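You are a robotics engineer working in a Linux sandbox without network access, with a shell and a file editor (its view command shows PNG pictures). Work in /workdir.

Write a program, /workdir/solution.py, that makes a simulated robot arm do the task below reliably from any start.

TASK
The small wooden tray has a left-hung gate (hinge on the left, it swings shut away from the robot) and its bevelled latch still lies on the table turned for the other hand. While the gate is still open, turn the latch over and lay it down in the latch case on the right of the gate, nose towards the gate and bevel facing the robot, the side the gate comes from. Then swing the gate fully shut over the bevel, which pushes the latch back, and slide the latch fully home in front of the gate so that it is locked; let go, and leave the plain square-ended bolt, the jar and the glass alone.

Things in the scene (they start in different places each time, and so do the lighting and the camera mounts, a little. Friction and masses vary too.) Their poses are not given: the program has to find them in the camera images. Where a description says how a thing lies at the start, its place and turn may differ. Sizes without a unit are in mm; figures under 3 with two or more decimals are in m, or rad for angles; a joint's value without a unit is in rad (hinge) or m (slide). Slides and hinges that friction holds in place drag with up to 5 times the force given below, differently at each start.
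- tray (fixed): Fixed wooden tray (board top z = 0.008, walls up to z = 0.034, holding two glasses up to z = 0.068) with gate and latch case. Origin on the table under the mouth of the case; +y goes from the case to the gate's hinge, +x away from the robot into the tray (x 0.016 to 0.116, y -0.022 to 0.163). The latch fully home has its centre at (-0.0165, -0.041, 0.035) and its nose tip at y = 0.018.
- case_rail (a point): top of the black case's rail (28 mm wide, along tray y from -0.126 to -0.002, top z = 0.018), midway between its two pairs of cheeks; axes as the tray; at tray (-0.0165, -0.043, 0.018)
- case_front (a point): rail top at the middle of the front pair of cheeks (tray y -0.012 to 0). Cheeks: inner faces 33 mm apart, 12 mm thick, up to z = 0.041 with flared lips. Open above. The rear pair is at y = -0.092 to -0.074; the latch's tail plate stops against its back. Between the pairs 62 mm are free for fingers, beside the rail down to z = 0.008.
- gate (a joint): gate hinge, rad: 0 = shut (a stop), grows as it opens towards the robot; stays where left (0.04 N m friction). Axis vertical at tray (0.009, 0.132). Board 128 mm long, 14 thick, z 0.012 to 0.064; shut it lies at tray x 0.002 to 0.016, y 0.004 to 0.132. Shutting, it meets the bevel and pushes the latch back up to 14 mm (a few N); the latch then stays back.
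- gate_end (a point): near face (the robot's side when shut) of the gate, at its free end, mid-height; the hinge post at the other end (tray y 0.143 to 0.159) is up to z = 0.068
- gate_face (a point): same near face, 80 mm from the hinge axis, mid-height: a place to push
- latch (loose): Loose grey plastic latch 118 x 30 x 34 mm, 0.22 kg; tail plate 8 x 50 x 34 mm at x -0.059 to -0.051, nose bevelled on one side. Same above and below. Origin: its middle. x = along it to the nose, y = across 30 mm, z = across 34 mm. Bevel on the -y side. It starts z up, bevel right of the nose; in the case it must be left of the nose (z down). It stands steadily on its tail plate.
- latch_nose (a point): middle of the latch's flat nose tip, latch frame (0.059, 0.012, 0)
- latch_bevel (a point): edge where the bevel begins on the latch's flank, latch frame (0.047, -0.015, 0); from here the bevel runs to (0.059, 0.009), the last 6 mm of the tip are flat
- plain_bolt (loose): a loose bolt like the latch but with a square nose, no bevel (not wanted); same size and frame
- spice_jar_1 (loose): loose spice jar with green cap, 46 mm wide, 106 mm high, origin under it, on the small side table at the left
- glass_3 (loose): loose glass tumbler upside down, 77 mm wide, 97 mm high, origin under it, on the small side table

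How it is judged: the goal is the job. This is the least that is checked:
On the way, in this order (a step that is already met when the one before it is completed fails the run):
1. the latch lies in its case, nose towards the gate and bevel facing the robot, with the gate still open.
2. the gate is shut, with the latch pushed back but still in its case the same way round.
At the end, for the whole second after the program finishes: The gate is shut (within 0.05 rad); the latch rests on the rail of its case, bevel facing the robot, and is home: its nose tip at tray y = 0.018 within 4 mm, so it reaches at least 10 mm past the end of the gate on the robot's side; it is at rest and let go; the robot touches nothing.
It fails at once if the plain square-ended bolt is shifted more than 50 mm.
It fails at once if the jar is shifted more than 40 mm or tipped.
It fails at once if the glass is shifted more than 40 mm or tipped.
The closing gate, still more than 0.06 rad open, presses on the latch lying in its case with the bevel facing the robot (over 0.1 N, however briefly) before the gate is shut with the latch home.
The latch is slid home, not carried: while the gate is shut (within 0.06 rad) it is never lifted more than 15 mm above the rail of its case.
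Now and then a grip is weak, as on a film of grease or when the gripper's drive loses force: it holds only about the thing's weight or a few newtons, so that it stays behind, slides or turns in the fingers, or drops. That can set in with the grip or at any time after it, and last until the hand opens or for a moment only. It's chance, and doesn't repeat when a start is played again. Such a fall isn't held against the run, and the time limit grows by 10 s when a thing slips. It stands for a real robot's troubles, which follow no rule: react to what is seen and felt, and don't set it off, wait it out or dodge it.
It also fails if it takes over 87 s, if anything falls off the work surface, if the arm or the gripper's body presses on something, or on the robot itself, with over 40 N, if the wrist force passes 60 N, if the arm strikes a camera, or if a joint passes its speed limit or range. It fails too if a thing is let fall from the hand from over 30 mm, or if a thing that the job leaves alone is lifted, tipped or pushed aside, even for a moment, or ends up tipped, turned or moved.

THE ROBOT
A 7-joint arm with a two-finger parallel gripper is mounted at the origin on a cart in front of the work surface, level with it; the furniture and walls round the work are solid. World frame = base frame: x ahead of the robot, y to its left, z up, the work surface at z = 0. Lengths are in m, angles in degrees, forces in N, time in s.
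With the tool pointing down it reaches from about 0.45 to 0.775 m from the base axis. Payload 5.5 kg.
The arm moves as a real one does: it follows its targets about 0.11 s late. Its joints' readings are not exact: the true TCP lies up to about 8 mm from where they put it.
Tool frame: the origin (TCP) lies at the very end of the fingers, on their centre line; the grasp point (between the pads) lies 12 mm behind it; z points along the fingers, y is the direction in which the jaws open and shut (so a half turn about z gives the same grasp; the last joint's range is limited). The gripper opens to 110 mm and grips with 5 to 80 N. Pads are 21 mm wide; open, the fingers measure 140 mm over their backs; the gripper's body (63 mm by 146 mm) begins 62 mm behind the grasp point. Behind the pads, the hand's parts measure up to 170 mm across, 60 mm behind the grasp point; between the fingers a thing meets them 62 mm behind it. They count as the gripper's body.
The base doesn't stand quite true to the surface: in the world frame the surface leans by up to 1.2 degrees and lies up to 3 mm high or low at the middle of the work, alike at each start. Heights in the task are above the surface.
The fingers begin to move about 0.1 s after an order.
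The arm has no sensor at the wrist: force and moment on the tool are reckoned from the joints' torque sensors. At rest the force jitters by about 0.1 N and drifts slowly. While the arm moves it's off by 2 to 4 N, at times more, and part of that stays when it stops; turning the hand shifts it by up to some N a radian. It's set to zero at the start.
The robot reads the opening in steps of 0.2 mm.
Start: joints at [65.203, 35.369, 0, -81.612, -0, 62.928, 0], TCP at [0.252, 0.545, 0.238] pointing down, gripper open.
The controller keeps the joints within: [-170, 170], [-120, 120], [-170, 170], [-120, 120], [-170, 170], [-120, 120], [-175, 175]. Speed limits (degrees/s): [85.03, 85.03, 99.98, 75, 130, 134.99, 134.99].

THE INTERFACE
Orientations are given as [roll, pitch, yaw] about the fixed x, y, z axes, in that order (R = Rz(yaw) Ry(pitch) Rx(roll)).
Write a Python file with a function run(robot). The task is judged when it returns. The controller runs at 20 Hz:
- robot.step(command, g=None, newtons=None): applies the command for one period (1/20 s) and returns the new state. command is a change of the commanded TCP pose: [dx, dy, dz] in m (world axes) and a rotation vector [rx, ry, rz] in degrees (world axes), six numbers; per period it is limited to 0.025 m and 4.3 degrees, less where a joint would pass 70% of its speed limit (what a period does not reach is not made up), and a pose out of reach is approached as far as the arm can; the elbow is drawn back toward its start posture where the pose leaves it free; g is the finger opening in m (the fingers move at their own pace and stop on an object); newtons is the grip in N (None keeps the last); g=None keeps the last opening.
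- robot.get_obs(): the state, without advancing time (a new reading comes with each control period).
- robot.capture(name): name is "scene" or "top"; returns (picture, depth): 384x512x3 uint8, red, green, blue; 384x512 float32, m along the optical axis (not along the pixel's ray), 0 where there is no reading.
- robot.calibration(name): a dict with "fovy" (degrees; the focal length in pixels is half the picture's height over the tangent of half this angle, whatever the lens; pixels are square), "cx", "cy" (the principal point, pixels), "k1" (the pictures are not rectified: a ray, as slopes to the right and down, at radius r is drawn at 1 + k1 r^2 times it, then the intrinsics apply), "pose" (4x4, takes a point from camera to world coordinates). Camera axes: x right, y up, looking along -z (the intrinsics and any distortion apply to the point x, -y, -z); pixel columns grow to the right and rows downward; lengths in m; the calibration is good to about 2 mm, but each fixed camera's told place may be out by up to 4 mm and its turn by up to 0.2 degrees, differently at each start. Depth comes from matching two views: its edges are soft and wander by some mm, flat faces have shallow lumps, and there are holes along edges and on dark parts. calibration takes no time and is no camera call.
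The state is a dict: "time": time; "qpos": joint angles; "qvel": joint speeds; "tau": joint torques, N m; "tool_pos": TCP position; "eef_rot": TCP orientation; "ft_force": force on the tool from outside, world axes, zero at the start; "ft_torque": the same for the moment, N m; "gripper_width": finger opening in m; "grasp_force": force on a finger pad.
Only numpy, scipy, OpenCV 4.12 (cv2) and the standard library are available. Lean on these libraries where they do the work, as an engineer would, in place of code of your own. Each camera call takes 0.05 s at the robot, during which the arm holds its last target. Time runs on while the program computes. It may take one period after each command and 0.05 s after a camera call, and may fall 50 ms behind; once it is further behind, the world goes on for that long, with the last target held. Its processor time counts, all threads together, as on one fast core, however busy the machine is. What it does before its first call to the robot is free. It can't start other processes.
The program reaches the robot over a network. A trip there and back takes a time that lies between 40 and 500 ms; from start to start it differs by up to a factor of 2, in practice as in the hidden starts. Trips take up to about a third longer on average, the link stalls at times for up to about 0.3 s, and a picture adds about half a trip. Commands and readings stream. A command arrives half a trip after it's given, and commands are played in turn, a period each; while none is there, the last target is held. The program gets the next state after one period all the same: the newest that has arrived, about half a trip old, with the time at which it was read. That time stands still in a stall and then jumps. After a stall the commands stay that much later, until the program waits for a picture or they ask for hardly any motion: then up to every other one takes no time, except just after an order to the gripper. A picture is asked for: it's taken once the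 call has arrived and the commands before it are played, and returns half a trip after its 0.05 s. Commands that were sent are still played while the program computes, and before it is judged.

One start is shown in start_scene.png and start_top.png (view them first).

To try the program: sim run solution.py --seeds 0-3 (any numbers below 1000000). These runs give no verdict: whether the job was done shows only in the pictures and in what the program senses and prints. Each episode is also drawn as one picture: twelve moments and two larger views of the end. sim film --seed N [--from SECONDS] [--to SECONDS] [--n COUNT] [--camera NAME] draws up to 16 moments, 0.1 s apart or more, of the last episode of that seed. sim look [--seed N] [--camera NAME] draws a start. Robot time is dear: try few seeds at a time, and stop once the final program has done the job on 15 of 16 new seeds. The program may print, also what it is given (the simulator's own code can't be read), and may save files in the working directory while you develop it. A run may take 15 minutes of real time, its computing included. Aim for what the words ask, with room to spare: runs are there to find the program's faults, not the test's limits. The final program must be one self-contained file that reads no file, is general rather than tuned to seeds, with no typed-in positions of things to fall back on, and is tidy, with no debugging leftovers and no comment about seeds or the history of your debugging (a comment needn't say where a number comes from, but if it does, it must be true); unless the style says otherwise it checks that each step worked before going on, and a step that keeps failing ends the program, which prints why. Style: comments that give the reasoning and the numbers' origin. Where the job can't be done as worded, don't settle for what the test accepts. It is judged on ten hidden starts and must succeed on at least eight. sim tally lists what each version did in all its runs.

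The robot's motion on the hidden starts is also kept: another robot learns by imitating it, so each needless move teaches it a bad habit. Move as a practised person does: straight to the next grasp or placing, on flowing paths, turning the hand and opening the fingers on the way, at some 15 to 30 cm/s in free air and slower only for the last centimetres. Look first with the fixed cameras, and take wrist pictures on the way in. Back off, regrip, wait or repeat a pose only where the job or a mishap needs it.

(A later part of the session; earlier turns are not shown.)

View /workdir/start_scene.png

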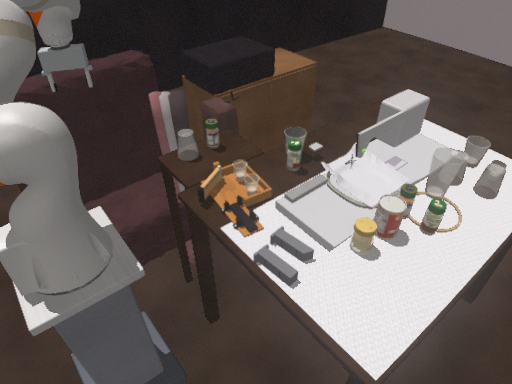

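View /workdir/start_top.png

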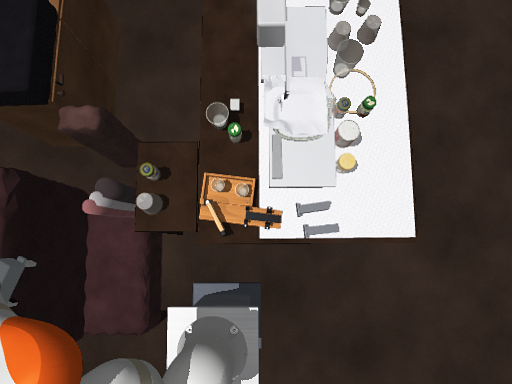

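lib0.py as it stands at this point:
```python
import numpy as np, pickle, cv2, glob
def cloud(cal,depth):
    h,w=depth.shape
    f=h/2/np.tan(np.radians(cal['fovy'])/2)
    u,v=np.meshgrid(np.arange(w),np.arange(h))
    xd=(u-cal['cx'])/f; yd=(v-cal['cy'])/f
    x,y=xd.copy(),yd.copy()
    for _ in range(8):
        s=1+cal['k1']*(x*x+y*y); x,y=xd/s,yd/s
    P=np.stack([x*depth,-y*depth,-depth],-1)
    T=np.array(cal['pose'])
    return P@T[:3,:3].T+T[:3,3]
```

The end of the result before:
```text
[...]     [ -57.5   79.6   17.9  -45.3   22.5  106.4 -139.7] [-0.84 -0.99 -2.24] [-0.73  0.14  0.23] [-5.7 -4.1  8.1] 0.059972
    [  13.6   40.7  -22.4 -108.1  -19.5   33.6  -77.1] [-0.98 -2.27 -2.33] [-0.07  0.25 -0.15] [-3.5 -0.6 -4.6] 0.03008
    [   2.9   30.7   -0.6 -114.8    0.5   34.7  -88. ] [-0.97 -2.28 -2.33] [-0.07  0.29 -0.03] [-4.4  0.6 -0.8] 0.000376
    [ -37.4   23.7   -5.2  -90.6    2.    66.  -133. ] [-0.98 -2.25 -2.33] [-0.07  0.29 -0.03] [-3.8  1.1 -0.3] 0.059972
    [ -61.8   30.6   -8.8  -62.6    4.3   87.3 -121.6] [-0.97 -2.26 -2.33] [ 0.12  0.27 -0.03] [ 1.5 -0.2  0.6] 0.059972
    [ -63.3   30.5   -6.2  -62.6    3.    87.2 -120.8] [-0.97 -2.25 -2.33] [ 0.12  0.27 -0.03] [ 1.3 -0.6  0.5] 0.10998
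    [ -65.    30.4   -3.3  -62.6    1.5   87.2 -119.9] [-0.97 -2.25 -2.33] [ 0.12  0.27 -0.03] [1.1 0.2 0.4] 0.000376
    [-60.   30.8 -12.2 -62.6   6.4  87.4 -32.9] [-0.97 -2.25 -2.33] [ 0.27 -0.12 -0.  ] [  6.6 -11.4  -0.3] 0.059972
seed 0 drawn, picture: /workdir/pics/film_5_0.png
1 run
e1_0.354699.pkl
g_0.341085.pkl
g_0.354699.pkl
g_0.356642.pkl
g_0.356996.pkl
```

```bash
cd /workdir; cat >> lib0.py <<'E'
from scipy.spatial.transform import Rotation as Ro
def proj(cal,P):
    T=np.array(cal['pose']);Q=(P-T[:3,3])@T[:3,:3]
    x=Q[...,0]/-Q[...,2];y=Q[...,1]/Q[...,2];s=1+cal['k1']*(x*x+y*y);f=192/np.tan(np.radians(cal['fovy'])/2)
    return x*s*f+cal['cx'],y*s*f+cal['cy']
def crop(im,u,v,h,k):
    M=np.array([[k,0,-k*(u-h)],[0,k,-k*(v-h)]],float)
    return cv2.warpAffine(np.ascontiguousarray(im[...,::-1]),M,(2*h*k,2*h*k),flags=cv2.INTER_CUBIC)
E
python3 - <<'E'
from lib0 import *
cal,log,shots=pickle.load(open('data/e1_0.354699.pkl','rb'))
def c(s,n,h,k):
    u,v=proj(cal[n],s['obs']['tool_pos']);o=crop(s[n][0],u,v,h,k);cv2.circle(o,(h*k,h*k),3,(0,0,255),-1);return o
cv2.imwrite('pics/a.png',np.vstack([np.hstack([c(s,n,50,5) for s in shots[i:i+3]]) for i in (1,4) for n in ('scene','top')]))
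cv2.imwrite('pics/b.png',np.vstack([np.hstack([cv2.resize(s['scene'][0][...,::-1],None,fx=2,fy=2,interpolation=cv2.INTER_CUBIC) for s in shots[i:i+2]]) for i in (8,10)]))
np.set_printoptions(suppress=True,linewidth=200,precision=1)
for o,p in log[:330:4]: print('%.2f'%o['time'],o['qpos'],(o['tool_pos']-p)*1e3,o['ft_force'],o['gripper_width'],np.abs(o['qvel']/[85,85,100,75,130,135,135]).max().round(2))
E
```

View /workdir/pics/a.png

View /workdir/pics/b.png

View /workdir/pics/film_5_0.png

```text
0.27 [ 65.2  35.4  -0.  -81.6   0.   62.9  -0. ] [-0.4  0.5 -0. ] [-0.  -0.1 -0. ] 0.11054399999999999 0.0
0.47 [ 64.9  35.1   0.  -82.   -0.   62.8  -0.5] [-6.5  9.5 -0.1] [-1.   1.3 -1.9] 0.11054399999999999 0.07
0.67 [ 63.4  34.    0.  -83.8  -0.   62.   -2.8] [-13.5  20.1  -0.1] [-1.7  1.  -0.9] 0.11054399999999999 0.18
0.87 [ 60.4  32.1   0.  -87.   -0.   60.8  -7.4] [-18.8  28.2  -0.2] [-1.8  1.  -0.4] 0.11054399999999999 0.24
1.07 [ 55.9  29.7  -0.1 -90.8   0.1  59.4 -14.2] [-21.6  32.5  -0.2] [-2.3  0.9 -0.7] 0.11054399999999999 0.29
1.27 [ 50.6  27.6  -0.3 -94.2   0.2  58.2 -22.5] [-24.   36.3  -0.2] [-2.2  0.9  0.4] 0.11054399999999999 0.34
1.48 [ 44.4  25.9  -0.8 -96.7   0.4  57.3 -32. ] [-25.2  38.1  -0.2] [-3.1  1.  -1. ] 0.11054399999999999 0.38
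1.67 [ 38.1  25.1  -1.3 -97.9   0.7  56.9 -41.8] [-26.5  40.2  -0.2] [-3.3  1.7 -0.5] 0.11054399999999999 0.39
1.87 [ 31.5  25.1  -1.9 -97.9   1.   57.  -52. ] [-25.1  38.   -0.2] [-3.4  1.5 -1.5] 0.11054399999999999 0.38
2.07 [ 25.3  25.9  -2.3 -96.6   1.2  57.5 -61.4] [-22.3  33.7  -0.2] [-4.  -0.2 -1.4] 0.11054399999999999 0.34
2.27 [ 19.8  27.3  -2.6 -94.3   1.4  58.3 -69.7] [-17.   25.6  -0.1] [-4.8  0.2 -0.2] 0.11054399999999999 0.28
2.47 [ 15.8  28.7  -2.6 -92.1   1.5  59.2 -75.4] [-12.5  18.8  -0.1] [-3.5 -0.2 -0.4] 0.11054399999999999 0.2
2.67 [ 13.   29.9  -2.5 -90.2   1.4  59.9 -79.4] [-5.   7.5 -0.1] [-3.8  0.3 -0.4] 0.11054399999999999 0.11
2.87 [ 12.   30.3  -2.4 -89.6   1.4  60.1 -80.6] [-0.3  0.3 -0. ] [-4.5 -0.7 -0.4] 0.11054399999999999 0.02
3.08 [ 11.9  30.3  -2.2 -89.5   1.3  60.2 -80.7] [-0. -0. -0.] [-3.5  0.6 -0.5] 0.11054399999999999 0.01
3.51 [ 11.7  30.3  -2.  -89.5   1.2  60.1 -80.6] [0.6 3.2 1.1] [-4.   1.5 -0.3] 0.11054399999999999 0.01
3.71 [ 10.8  30.2  -1.8 -90.1   1.6  59.6 -81.6] [ 1.9 11.   3.8] [-3.8  1.2 -0.1] 0.063168 0.1
3.91 [  8.2  29.9  -1.4 -91.6   2.8  58.4 -84.4] [ 3.2 17.8  6.3] [-3.9  1.6 -0.1] 0.059972 0.19
4.11 [  4.2  29.7  -0.7 -93.5   4.8  56.7 -89. ] [ 4.2 23.5  8.3] [-3.7  0.6  0.9] 0.059972 0.28
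4.31 [ -1.1  29.9   0.1 -95.3   7.4  55.2 -95.2] [ 5.1 27.9  9.9] [-4.4  0.7 -0.1] 0.059972 0.35
4.51 [  -7.4   30.8    1.1  -96.5   10.4   54.2 -102.7] [ 5.7 31.2 11.1] [-4.5  0.5  1.3] 0.059972 0.4
4.72 [ -14.8   32.7    2.3  -96.7   13.4   54.2 -111. ] [ 5.7 31.4 11.1] [-4.2  0.5  1.7] 0.059972 0.42
4.91 [ -21.6   35.3    3.3  -95.7   15.8   55.3 -118.5] [ 6.2 34.  12.1] [-4.2  0.2  2. ] 0.059972 0.41
5.11 [ -28.4   38.9    4.2  -93.2   17.5   57.6 -125.6] [ 6.2 33.6 12. ] [-4.8  0.2  2. ] 0.059972 0.38
5.32 [ -34.7   43.2    4.9  -89.2   18.4   61.  -131.6] [ 5.6 30.2 10.8] [-4.4  0.2  1.7] 0.059972 0.33
5.51 [ -39.5   47.6    5.4  -84.5   18.7   64.8 -135.8] [ 5.4 29.2 10.4] [-4.2 -0.7  2.7] 0.059972 0.35
5.71 [ -43.7   52.1    5.8  -79.    18.6   69.1 -139.1] [ 4.7 25.1  9. ] [-3.  -0.9  4.1] 0.059972 0.37
5.92 [ -46.9   56.5    6.2  -73.2   18.2   73.4 -141.3] [ 3.5 18.7  6.7] [-4.  -2.4  3.7] 0.059972 0.36
6.11 [ -49.1   59.8    6.5  -68.5   17.8   76.8 -142.6] [ 2.4 13.5  4.8] [-4.5 -0.9  4.3] 0.059972 0.29
6.31 [ -50.5   62.2    6.8  -65.    17.5   79.3 -143.3] [1.  5.8 2. ] [-4.6 -0.7  4.7] 0.059972 0.17
6.52 [ -51.2   63.2    7.2  -63.6   17.1   80.2 -143.4] [-0.   0.2  0. ] [-4.5 -0.9  4.9] 0.059972 0.02
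6.72 [ -51.4   63.2    7.5  -63.6   16.8   80.2 -143.3] [-0. -0. -0.] [-4.5 -0.3  5. ] 0.059972 0.02
7.15 [ -51.5   63.2    7.9  -63.6   16.6   80.1 -143.1] [ 0.  -0.3 -0.2] [-4.8 -0.6  5.1] 0.059972 0.02
7.35 [ -51.1   62.1    7.7  -65.1   15.9   78.2 -142.8] [-0.1 -1.1 -0.8] [-4.1 -1.6  4.1] 0.059972 0.19
7.55 [ -49.7   59.2    7.   -69.1   14.5   73.4 -141.8] [-0.  -1.7 -1.3] [-4.1 -0.1  3.5] 0.059972 0.33
7.75 [ -47.1   55.1    5.4  -74.7   12.3   66.1 -139.9] [ 0.  -2.2 -1.6] [-3.6 -1.   2.7] 0.059972 0.42
7.95 [ -42.8   50.6    2.9  -81.3    9.1   57.3 -136.3] [-0.  -2.5 -1.9] [-5.2 -0.3  2.2] 0.059972 0.45
8.15 [ -36.4   46.4   -1.1  -88.     4.6   47.8 -130.2] [-0.2 -2.8 -2.2] [-4.2 -0.7  0.3] 0.059972 0.45
8.35 [ -27.2   43.6   -7.5  -94.3   -1.7   38.6 -121.1] [-0.4 -2.9 -2.3] [-4.  -0.8 -1.9] 0.059972 0.63
8.55 [ -15.6   43.1  -16.6  -99.2   -8.3   31.3 -110.2] [-0.4 -2.9 -2.6] [-4.7  0.3 -2.4] 0.059972 0.7
8.76 [  -3.2   45.3  -26.9 -102.7  -13.7   26.1  -99.3] [-0.7 -3.  -3.3] [-3.4 -1.5 -4.7] 0.059972 0.7
8.95 [   8.1   49.9  -36.5 -105.   -17.    22.7  -89.7] [-0.9 -3.  -3.6] [-5.3 -2.9 -5. ] 0.059972 0.66
9.15 [  17.7   56.   -44.5 -106.4  -18.8   20.7  -81.4] [-0.7 -2.4 -3.1] [-3.9 -1.6 -5.8] 0.059972 0.46
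9.35 [  23.7   61.5  -49.3 -106.9  -19.3   20.1  -75.7] [-0.5 -1.8 -2.4] [-2.9 -3.  -7.6] 0.059972 0.26
9.55 [  26.6   64.6  -51.4 -107.   -19.6   20.2  -72.7] [-0.3 -1.  -1.6] [-4.5 -3.6 -7.4] 0.059972 0.09
9.75 [  27.    65.1  -51.7 -107.   -19.9   20.3  -71.9] [-0.4 -0.9 -1.4] [-4.6 -5.3 -6.9] 0.059972 0.02
10.24 [  26.9   64.9  -51.4 -107.   -20.8   20.3  -71.2] [-0.4 -1.  -1.3] [-4.5 -5.2 -6.3] 0.059972 0.0
10.44 [  26.4   64.3  -51.  -107.   -21.    20.4  -71.4] [-0.4 -0.8 -1.5] [-4.5 -3.7 -7. ] 0.059972 0.1
10.64 [  23.7   61.1  -48.8 -107.   -21.6   20.5  -73.6] [-0.5 -0.9 -1.6] [-3.6 -4.1 -6.6] 0.059972 0.26
10.84 [  18.    55.6  -44.  -106.6  -21.7   21.2  -78.3] [-0.6 -0.8 -1.9] [-4.4 -1.9 -5.4] 0.059972 0.43
11.04 [   8.8   49.2  -35.9 -105.5  -20.6   23.3  -85.8] [-0.8 -0.8 -2.3] [-4.4 -2.2 -4.8] 0.059972 0.65
11.24 [  -2.9   44.2  -25.7 -103.4  -17.1   26.9  -95.7] [-0.9 -0.9 -2.4] [-5.1 -1.5 -4.4] 0.059972 0.7
11.44 [ -14.8   41.8  -15.5 -100.4  -11.6   31.8 -106.3] [-1.1 -1.  -2.7] [-4.6 -0.2 -3. ] 0.059972 0.7
11.64 [ -26.7   41.9   -6.   -95.8   -4.5   38.9 -117.5] [-1.2 -1.  -2.9] [-4.8  0.7 -0.7] 0.059972 0.69
11.84 [ -37.    44.6    1.6  -89.6    2.6   48.6 -127.6] [-1.2 -1.1 -2.8] [-4.2 -0.5  0.4] 0.059972 0.52
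12.05 [ -44.7   49.6    6.7  -82.     8.4   59.9 -134.8] [-1.  -1.  -2.7] [-4.6  0.3  2.2] 0.059972 0.51
12.24 [ -49.6   55.2    9.8  -74.5   12.4   70.5 -138.8] [-0.8 -0.9 -2.6] [-4.8  0.1  4.9] 0.059972 0.53
12.44 [ -53.    61.5   12.2  -66.7   15.5   81.  -140.8] [-0.7 -0.9 -2.5] [-3.7 -0.2  5. ] 0.059972 0.51
12.65 [ -55.3   67.9   14.2  -59.1   18.1   90.5 -141.5] [-0.7 -0.9 -2.4] [-3.7 -1.9  6.2] 0.059972 0.46
12.84 [ -56.5   72.9   15.7  -53.1   20.1   97.7 -141.1] [-0.7 -0.9 -2.4] [-4.4 -3.3  7.1] 0.059972 0.37
13.04 [ -57.1   77.    16.9  -48.3   21.7  103.1 -140.4] [-0.8 -0.9 -2.4] [-3.7 -3.8  7.2] 0.059972 0.25
13.24 [ -57.4   79.2   17.6  -45.7   22.5  105.9 -139.9] [-0.9 -1.  -2.4] [-4.8 -4.6  7. ] 0.059972 0.09
13.44 [ -57.5   79.6   17.8  -45.3   22.6  106.4 -139.7] [-0.8 -1.  -2.3] [-5.8 -4.1  7.9] 0.059972 0.01
13.88 [ -57.5   79.6   18.   -45.3   22.5  106.4 -139.7] [-0.8 -1.2 -2.2] [-5.5 -4.   8. ] 0.059972 0.0
14.08 [ -57.5   79.1   17.9  -46.    22.3  105.7 -139.8] [-1.1 -4.7 -2.4] [-4.8 -4.3  7.7] 0.037787999999999995 0.15
14.29 [ -57.2   76.    17.4  -50.4   21.3  101.5 -140.4] [-1.2 -8.3 -2.4] [-4.2 -4.3  6.7] 0.03008 0.39
14.48 [ -56.3   71.1   16.5  -57.2   20.    94.8 -141. ] [ -1.3 -11.7  -2.3] [-4.3 -3.8  7.4] 0.03008 0.54
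14.68 [ -54.4   64.7   15.2  -65.8   18.3   85.5 -140.8] [ -1.3 -14.   -2.3] [-5.2 -2.6  5.3] 0.03008 0.61
14.89 [ -51.1   57.4   13.6  -75.4   16.2   74.5 -139.1] [ -1.4 -14.7  -2.4] [-4.1 -1.6  5.3] 0.03008 0.61
15.09 [ -46.    50.6   11.5  -84.4   13.5   63.4 -135.3] [ -1.5 -15.4  -2.5] [-4.7 -0.3  4.8] 0.03008 0.57
15.28 [ -39.1   44.8    8.4  -92.1    9.8   53.3 -129.1] [ -1.8 -16.2  -2.6] [-3.6 -0.9  2.3] 0.03008 0.5
15.49 [ -28.9   40.2    3.2  -98.8    3.9   44.  -119.2] [ -1.9 -14.7  -2.7] [-4.3 -0.2  1.3] 0.03008 0.66
15.68 [ -17.7   37.9   -3.1 -103.2   -2.7   38.1 -108. ] [ -1.9 -14.3  -2.7] [-3.6  0.9 -0.1] 0.03008 0.7
15.88 [  -5.8   37.6  -10.4 -106.    -9.4   34.7  -96.3] [ -1.8 -12.6  -2.7] [-4.4  0.4 -1.8] 0.03008 0.68
16.09 [   4.9   38.8  -17.1 -107.5  -15.    33.5  -85.8] [-1.5 -8.8 -2.6] [-4.9  0.7 -3.3] 0.03008 0.5
16.28 [  11.2   40.1  -20.9 -108.   -18.2   33.4  -79.7] [-1.2 -5.2 -2.5] [-5.2  0.1 -4.2] 0.03008 0.27
16.49 [  13.6   40.7  -22.4 -108.1  -19.4   33.6  -77.3] [-1.  -2.2 -2.4] [-3.3 -0.6 -4.7] 0.03008 0.02
16.68 [  13.7   40.8  -22.4 -108.1  -19.5   33.6  -77.1] [-1.  -2.3 -2.3] [-3.5 -0.7 -4.6] 0.03008 0.0
17.21 [  13.6   40.7  -22.2 -108.1  -19.6   33.6  -77. ] [-0.4 -4.8 -2.5] [-3.6 -0.9 -4.9] 0.03008 0.01
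17.41 [  13.3   40.3  -21.6 -108.3  -19.3   33.8  -77.2] [  1.1 -11.   -2.9] [-3.9 -2.8 -4. ] 0.00094 0.06
17.61 [  12.5   39.1  -19.9 -108.9  -18.1   34.1  -77.9] [  2.2 -15.9  -3.2] [-4.6 -0.8 -4.2] 0.000376 0.1
17.81 [  11.4   37.6  -17.5 -109.7  -16.2   34.5  -79. ] [  3.  -19.3  -3.4] [-4.  -0.8 -3.5] 0.000376 0.14
18.01 [  10.1   35.9  -14.6 -110.7  -13.7   34.8  -80.4] [  3.5 -21.1  -3.5] [-3.1 -0.8 -3. ] 0.000376 0.15
```

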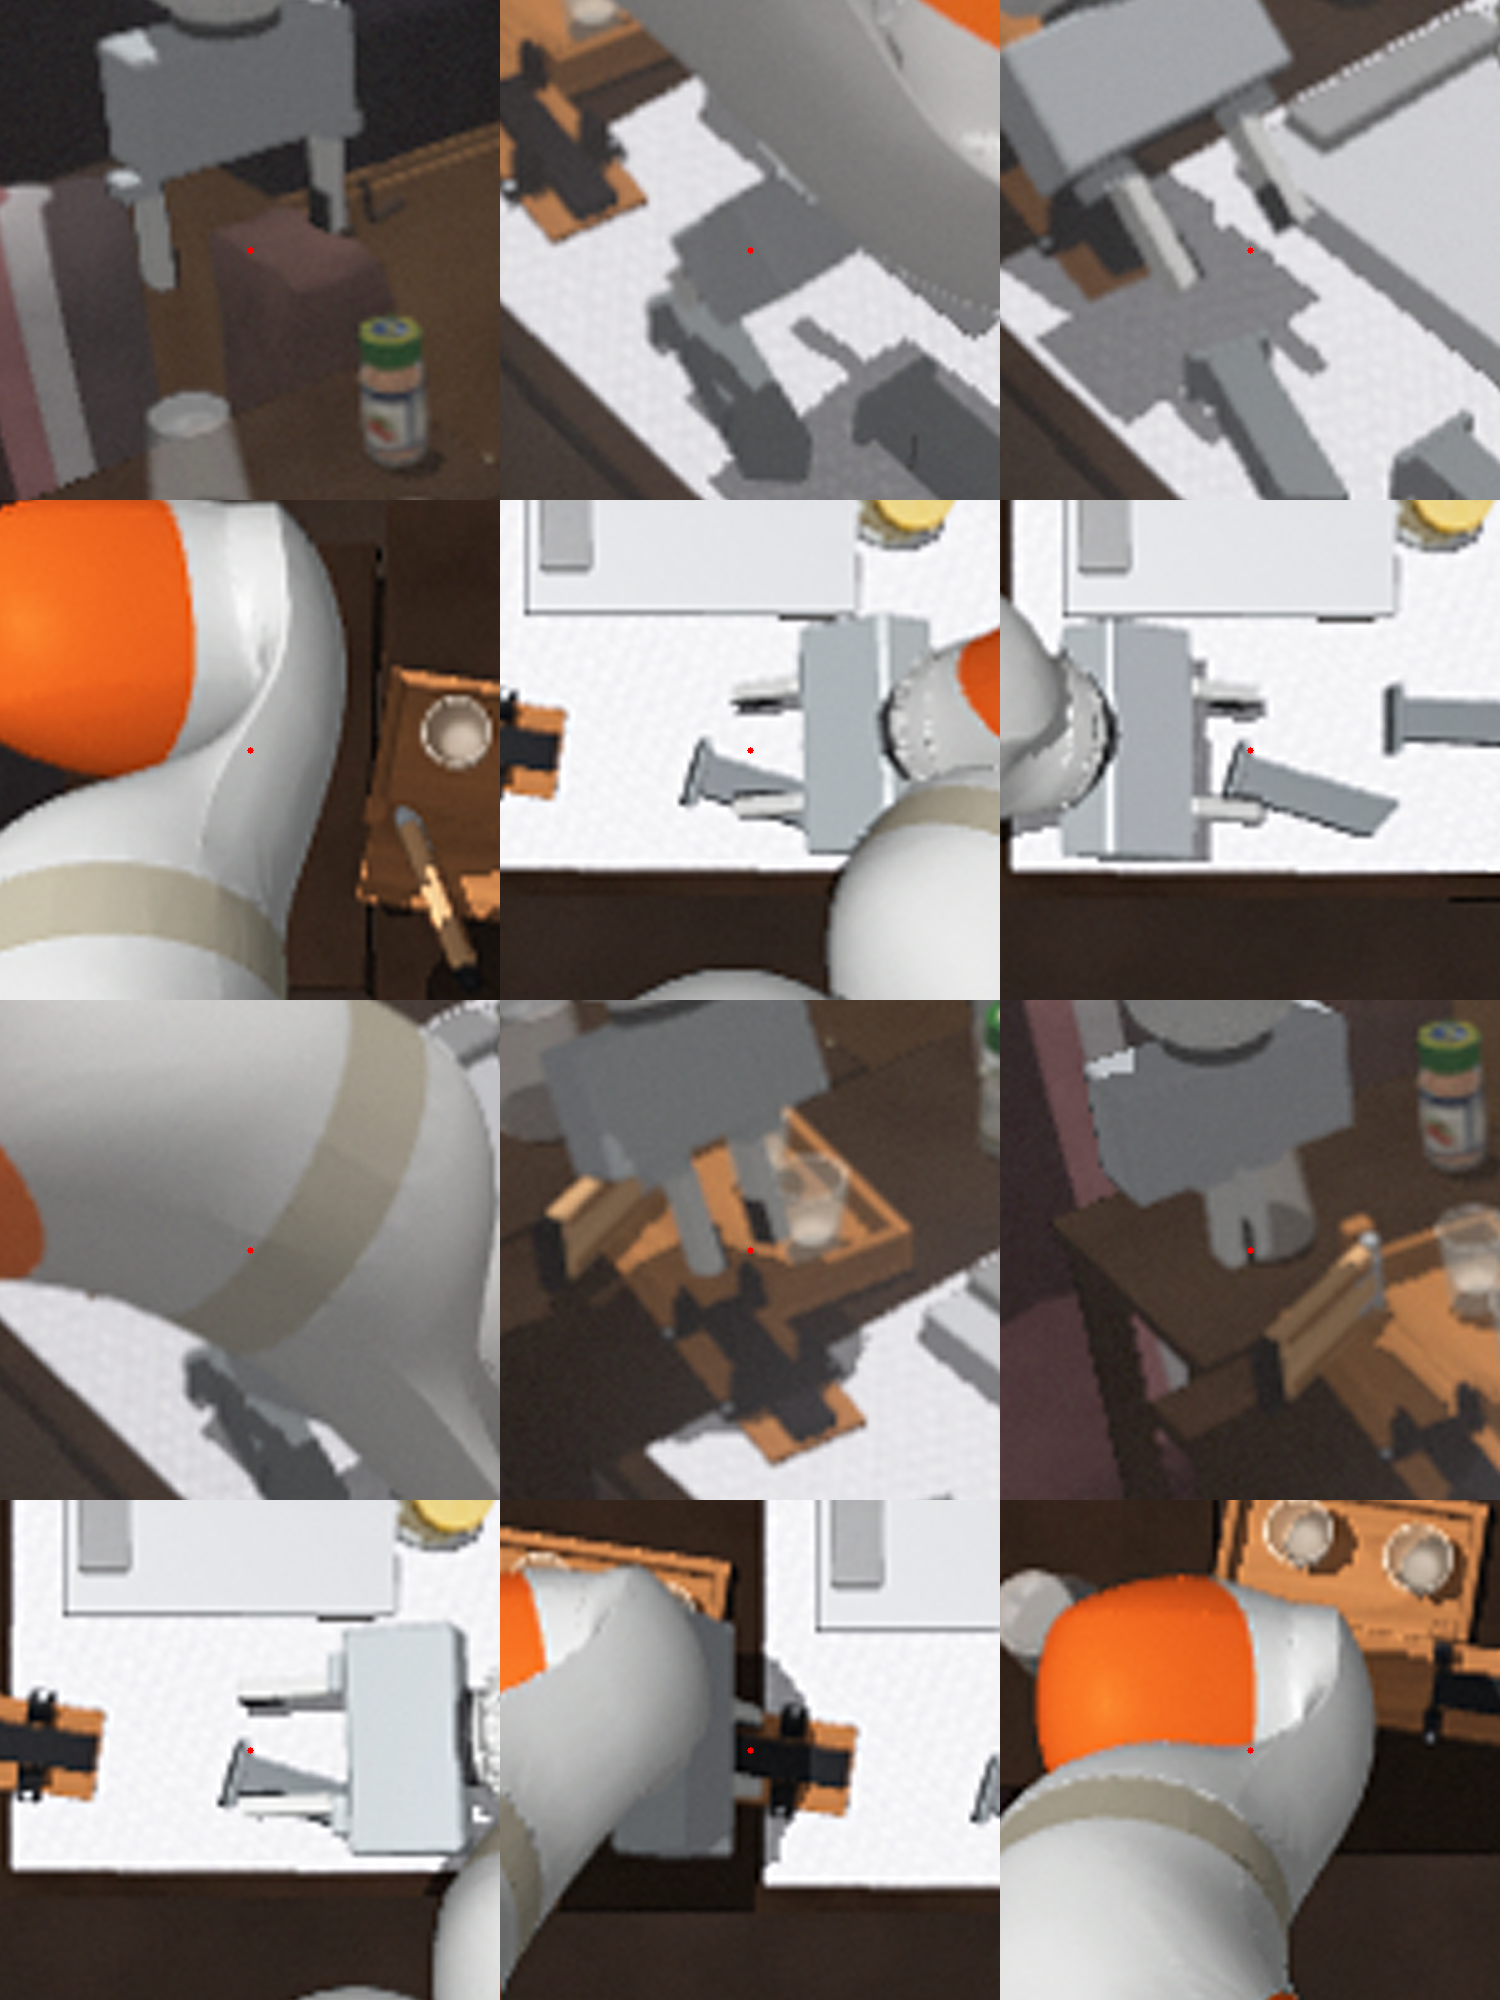

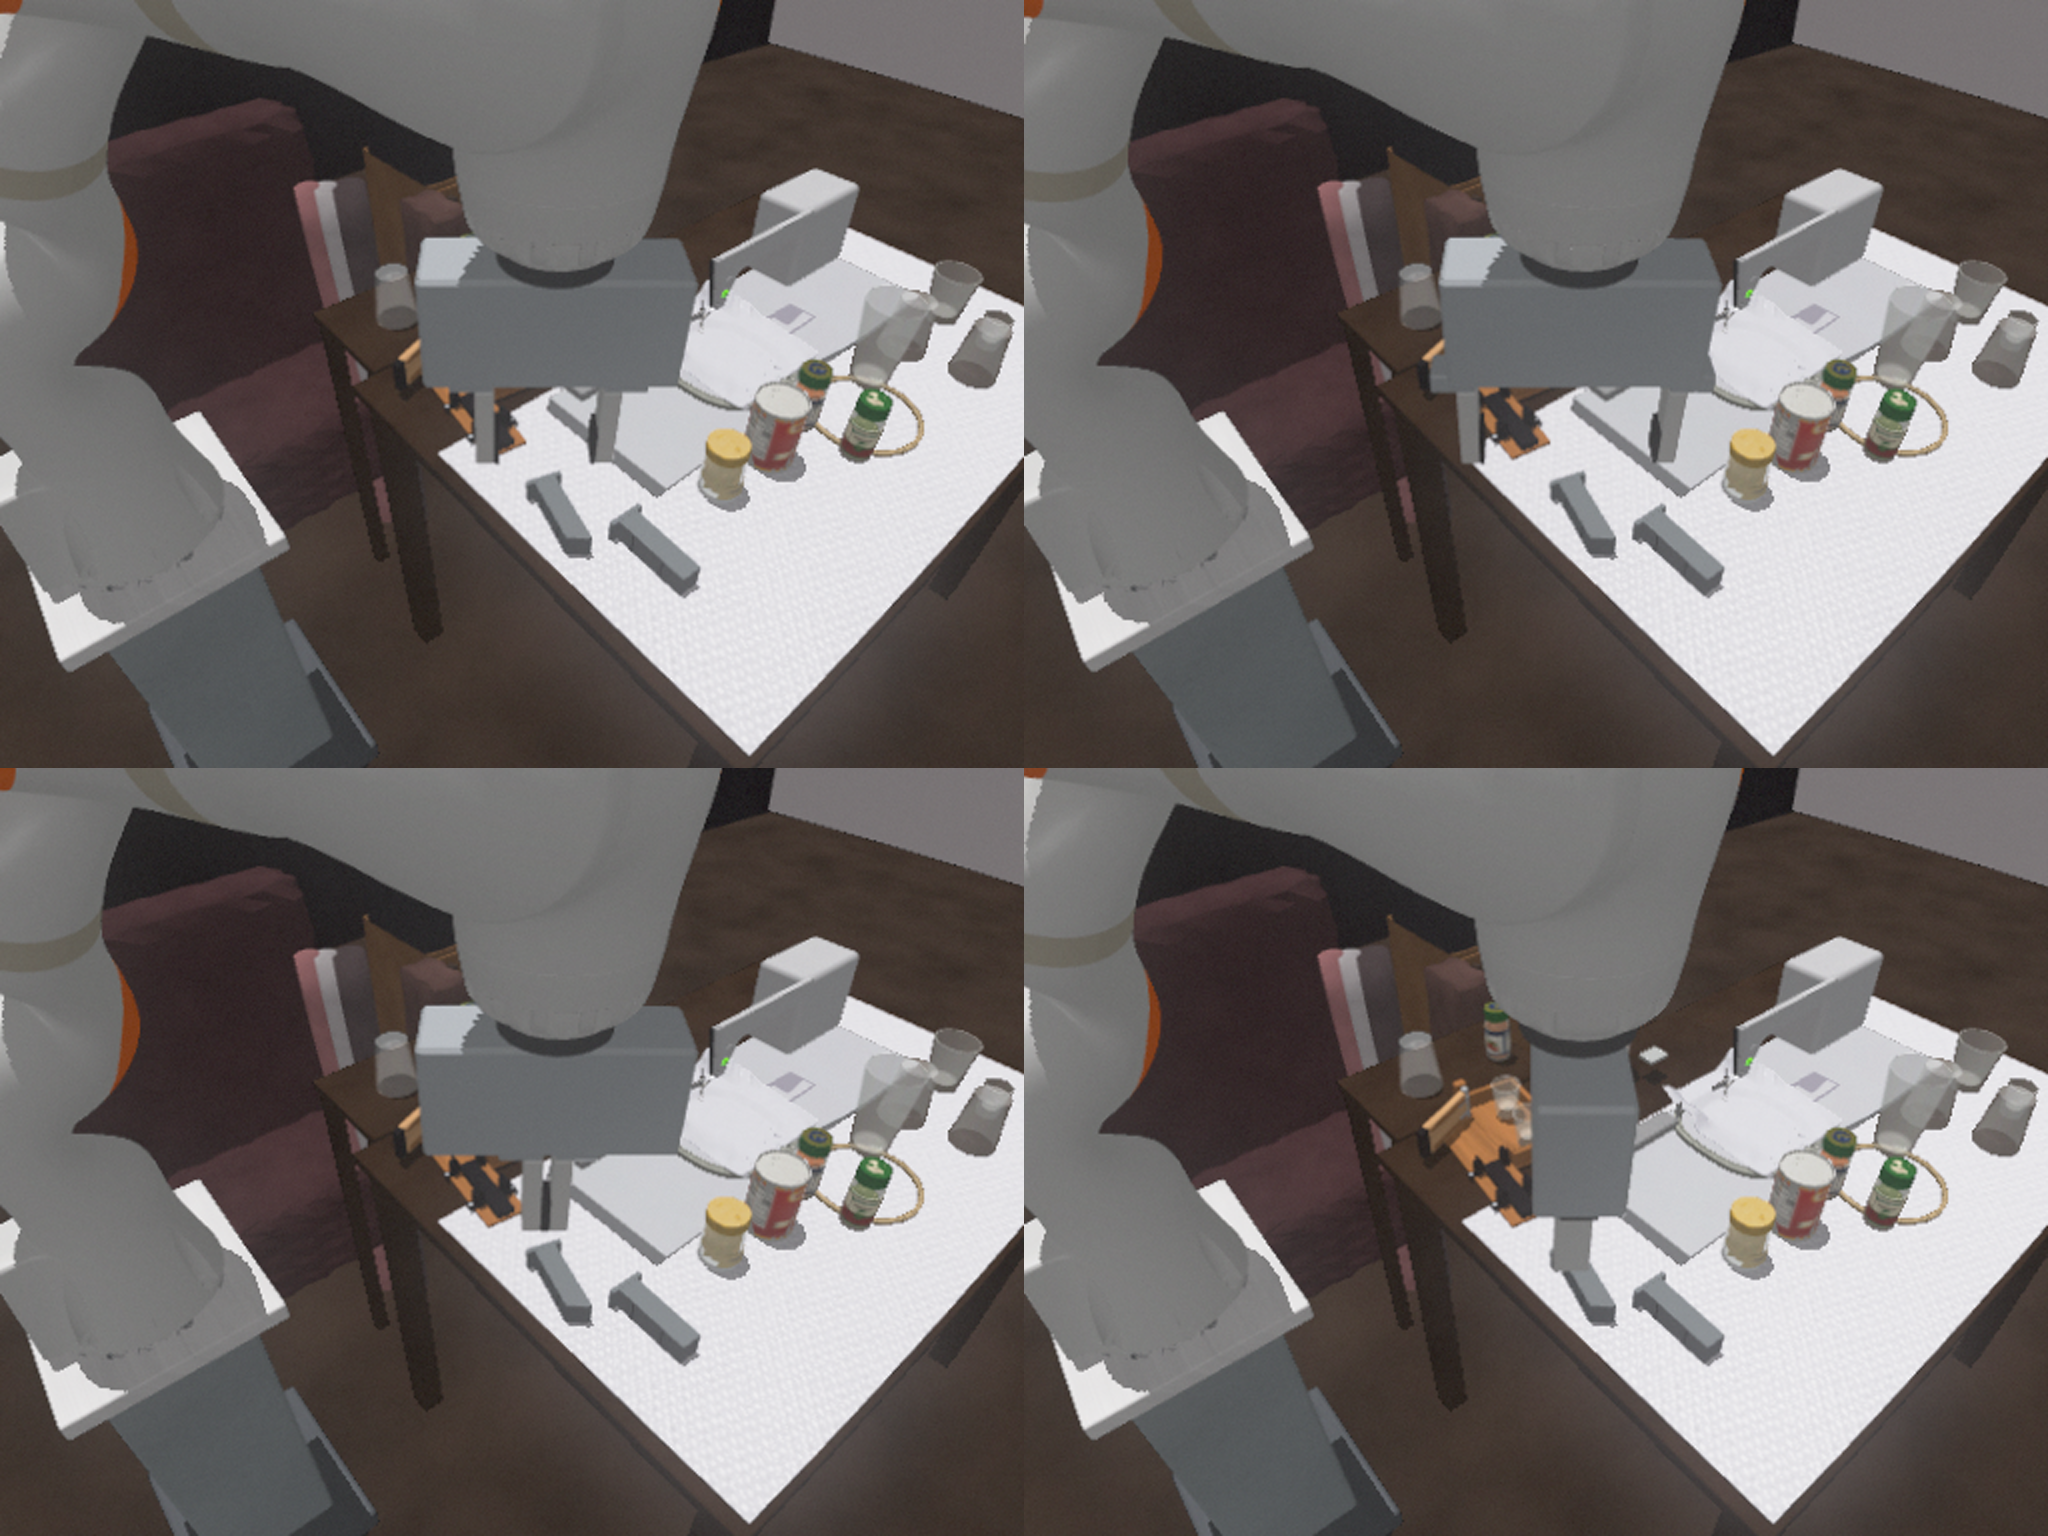

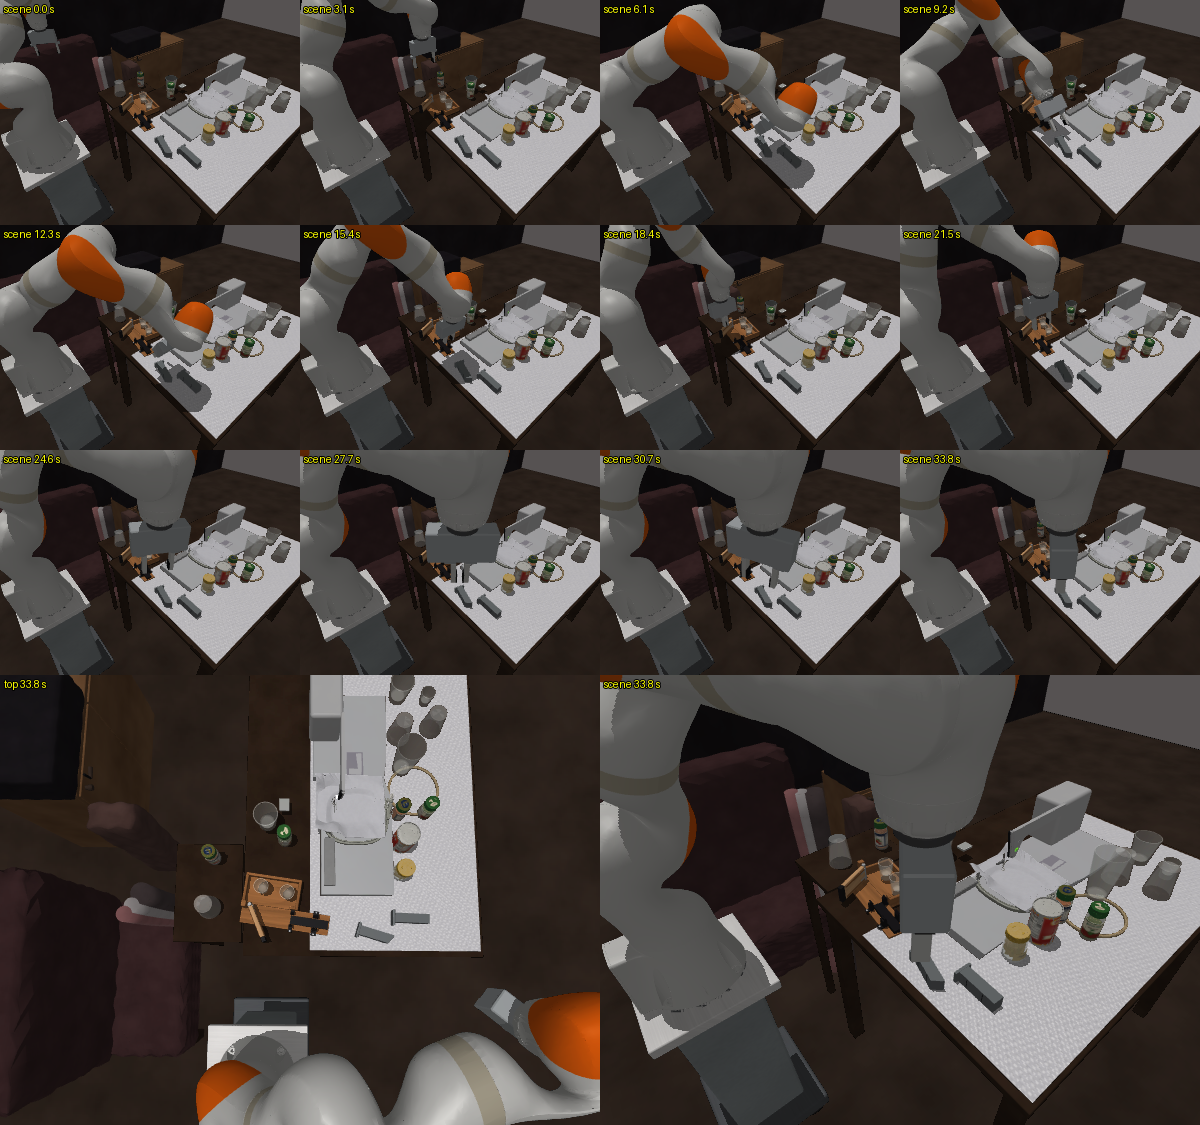

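```bash
cd /workdir; cat > k.py <<'E'
from lib0 import *
from scipy.optimize import least_squares
np.set_printoptions(suppress=True,linewidth=200,precision=4)
cal,log,shots=pickle.load(open('data/e1_0.354699.pkl','rb'))
def fk(q,L=(.36,.42,.4,.2835)):
    R=np.eye(3);p=np.zeros(3);ax=[];og=[]
    for a,s,l,qi in zip((2,1,2,1,2,1,2),(1,1,1,-1,1,1,1),(L[0],0,L[1],0,L[2],0,L[3]),q):
        ax.append(R[:,a]*s);og.append(p);c,sn=np.cos(qi),np.sin(qi)*s
        R=R@(np.array([[c,-sn,0],[sn,c,0],[0,0,1]]) if a==2 else np.array([[c,0,sn],[0,1,0],[-sn,0,c]]))
        p=p+R[:,2]*l
    ax=np.array(ax);return p,R,np.vstack([np.cross(ax,p-np.array(og)).T,ax.T])
for s in shots:
    o=s['obs'];p,R,_=fk(np.radians(o['qpos']));print((p-o['tool_pos'])*1e3,Ro.from_matrix(R@Ro.from_euler('xyz',o['eef_rot'],degrees=True).as_matrix().T).as_rotvec(degrees=True))
Q=np.radians([o['qpos'] for o,_ in log]);q0=Q[0]
A=[];b=[]
for i in range(0,len(Q)-4,4):
    J=fk((Q[i]+Q[i+4])/2)[2];n=np.linalg.svd(J)[2][-1];n*=np.sign(n[2])
    A.append(n*(q0-Q[i+2]));b.append(n@(Q[i+4]-Q[i])/4)
A=np.array(A);b=np.array(b);A[:,3]=0
x=np.linalg.lstsq(A,b,rcond=None)[0];print(x,b.std(),(A@x-b).std())
for f in sorted(glob.glob('data/g*')):
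    d=pickle.load(open(f,'rb'))
    for n in('top','scene'):
      for k in range(2):
        P=cloud(d[n+'_cal'],d[n][k][1]).reshape(-1,3)
        P=P[(P[:,0]>.4)&(P[:,0]<.8)&(P[:,1]<.03)&(P[:,1]>-.7)&(abs(P[:,2])<.02)]
        A=np.c_[P[:,0]-.5,P[:,1]+.3,P[:,0]*0+1];m=np.ones(len(P),bool)
        for _ in range(5):
            c=np.linalg.lstsq(A[m],P[m,2],rcond=None)[0];r=P[:,2]-A@c;m=abs(r)<2.5*r[m].std()
        print(f,n,c,r[m].std().round(4))
E
python3 k.py; python3 - <<'E'
from lib0 import *
ims=[]
for f in sorted(glob.glob('data/g*'))[1:3]:
    d=pickle.load(open(f,'rb'))
    ims.append(np.hstack([crop((255*(np.mean([x[0] for x in d[n]],0)/255)**.7).astype('u1'),*proj(d[n+'_cal'],np.array([.52,-.09,.02])),48,10) for n in('top','scene')]))
cv2.imwrite('pics/a.png',np.vstack(ims))
E
```

View /workdir/pics/a.png

```text
[ 0. -0.  0.] [ 0. -0. -0.]
[ 0. -0.  0.] [-0. -0. -0.]
[ 0. -0.  0.] [-0.  0. -0.]
[ 0. -0.  0.] [-0. -0.  0.]
[0. 0. 0.] [-0.  0. -0.]
[ 0. -0.  0.] [-0. -0.  0.]
[ 0. -0.  0.] [-0. -0. -0.]
[ 0. -0.  0.] [-0. -0. -0.]
[0. 0. 0.] [-0. -0. -0.]
[ 0. -0.  0.] [-0. -0. -0.]
[ 0. -0.  0.] [-0. -0. -0.]
[ 0. -0.  0.] [-0. -0. -0.]
[-0.0002  0.0355  0.0243  0.      0.0258  0.0275 -0.0002] 0.001429561559253537 0.00043364984364369704
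data/g_0.341085.pkl top [ 0.0131 -0.0007  0.0005] 0.0043
data/g_0.341085.pkl top [ 0.0127 -0.0007  0.0006] 0.0045
data/g_0.341085.pkl scene [0.0134 0.0022 0.0031] 0.0024
data/g_0.341085.pkl scene [0.0135 0.0009 0.0025] 0.0024
data/g_0.354699.pkl top [0.0098 0.     0.0063] 0.0041
data/g_0.354699.pkl top [0.0128 0.0006 0.0062] 0.004
data/g_0.354699.pkl scene [ 0.0126 -0.0007  0.0012] 0.0023
data/g_0.354699.pkl scene [ 0.0134 -0.0001  0.0011] 0.0023
data/g_0.356642.pkl top [ 0.0077 -0.0027  0.0038] 0.0042
data/g_0.356642.pkl top [ 0.0048 -0.003   0.0042] 0.0042
data/g_0.356642.pkl scene [ 0.0139 -0.0073 -0.0019] 0.0023
data/g_0.356642.pkl scene [ 0.0128 -0.0064 -0.0018] 0.0024
data/g_0.356996.pkl top [0.0102 0.0009 0.0081] 0.0038
data/g_0.356996.pkl top [0.0123 0.0008 0.008 ] 0.0036
data/g_0.356996.pkl scene [ 0.0119 -0.0015  0.0053] 0.0022
data/g_0.356996.pkl scene [ 0.0115 -0.001   0.0056] 0.0023
```

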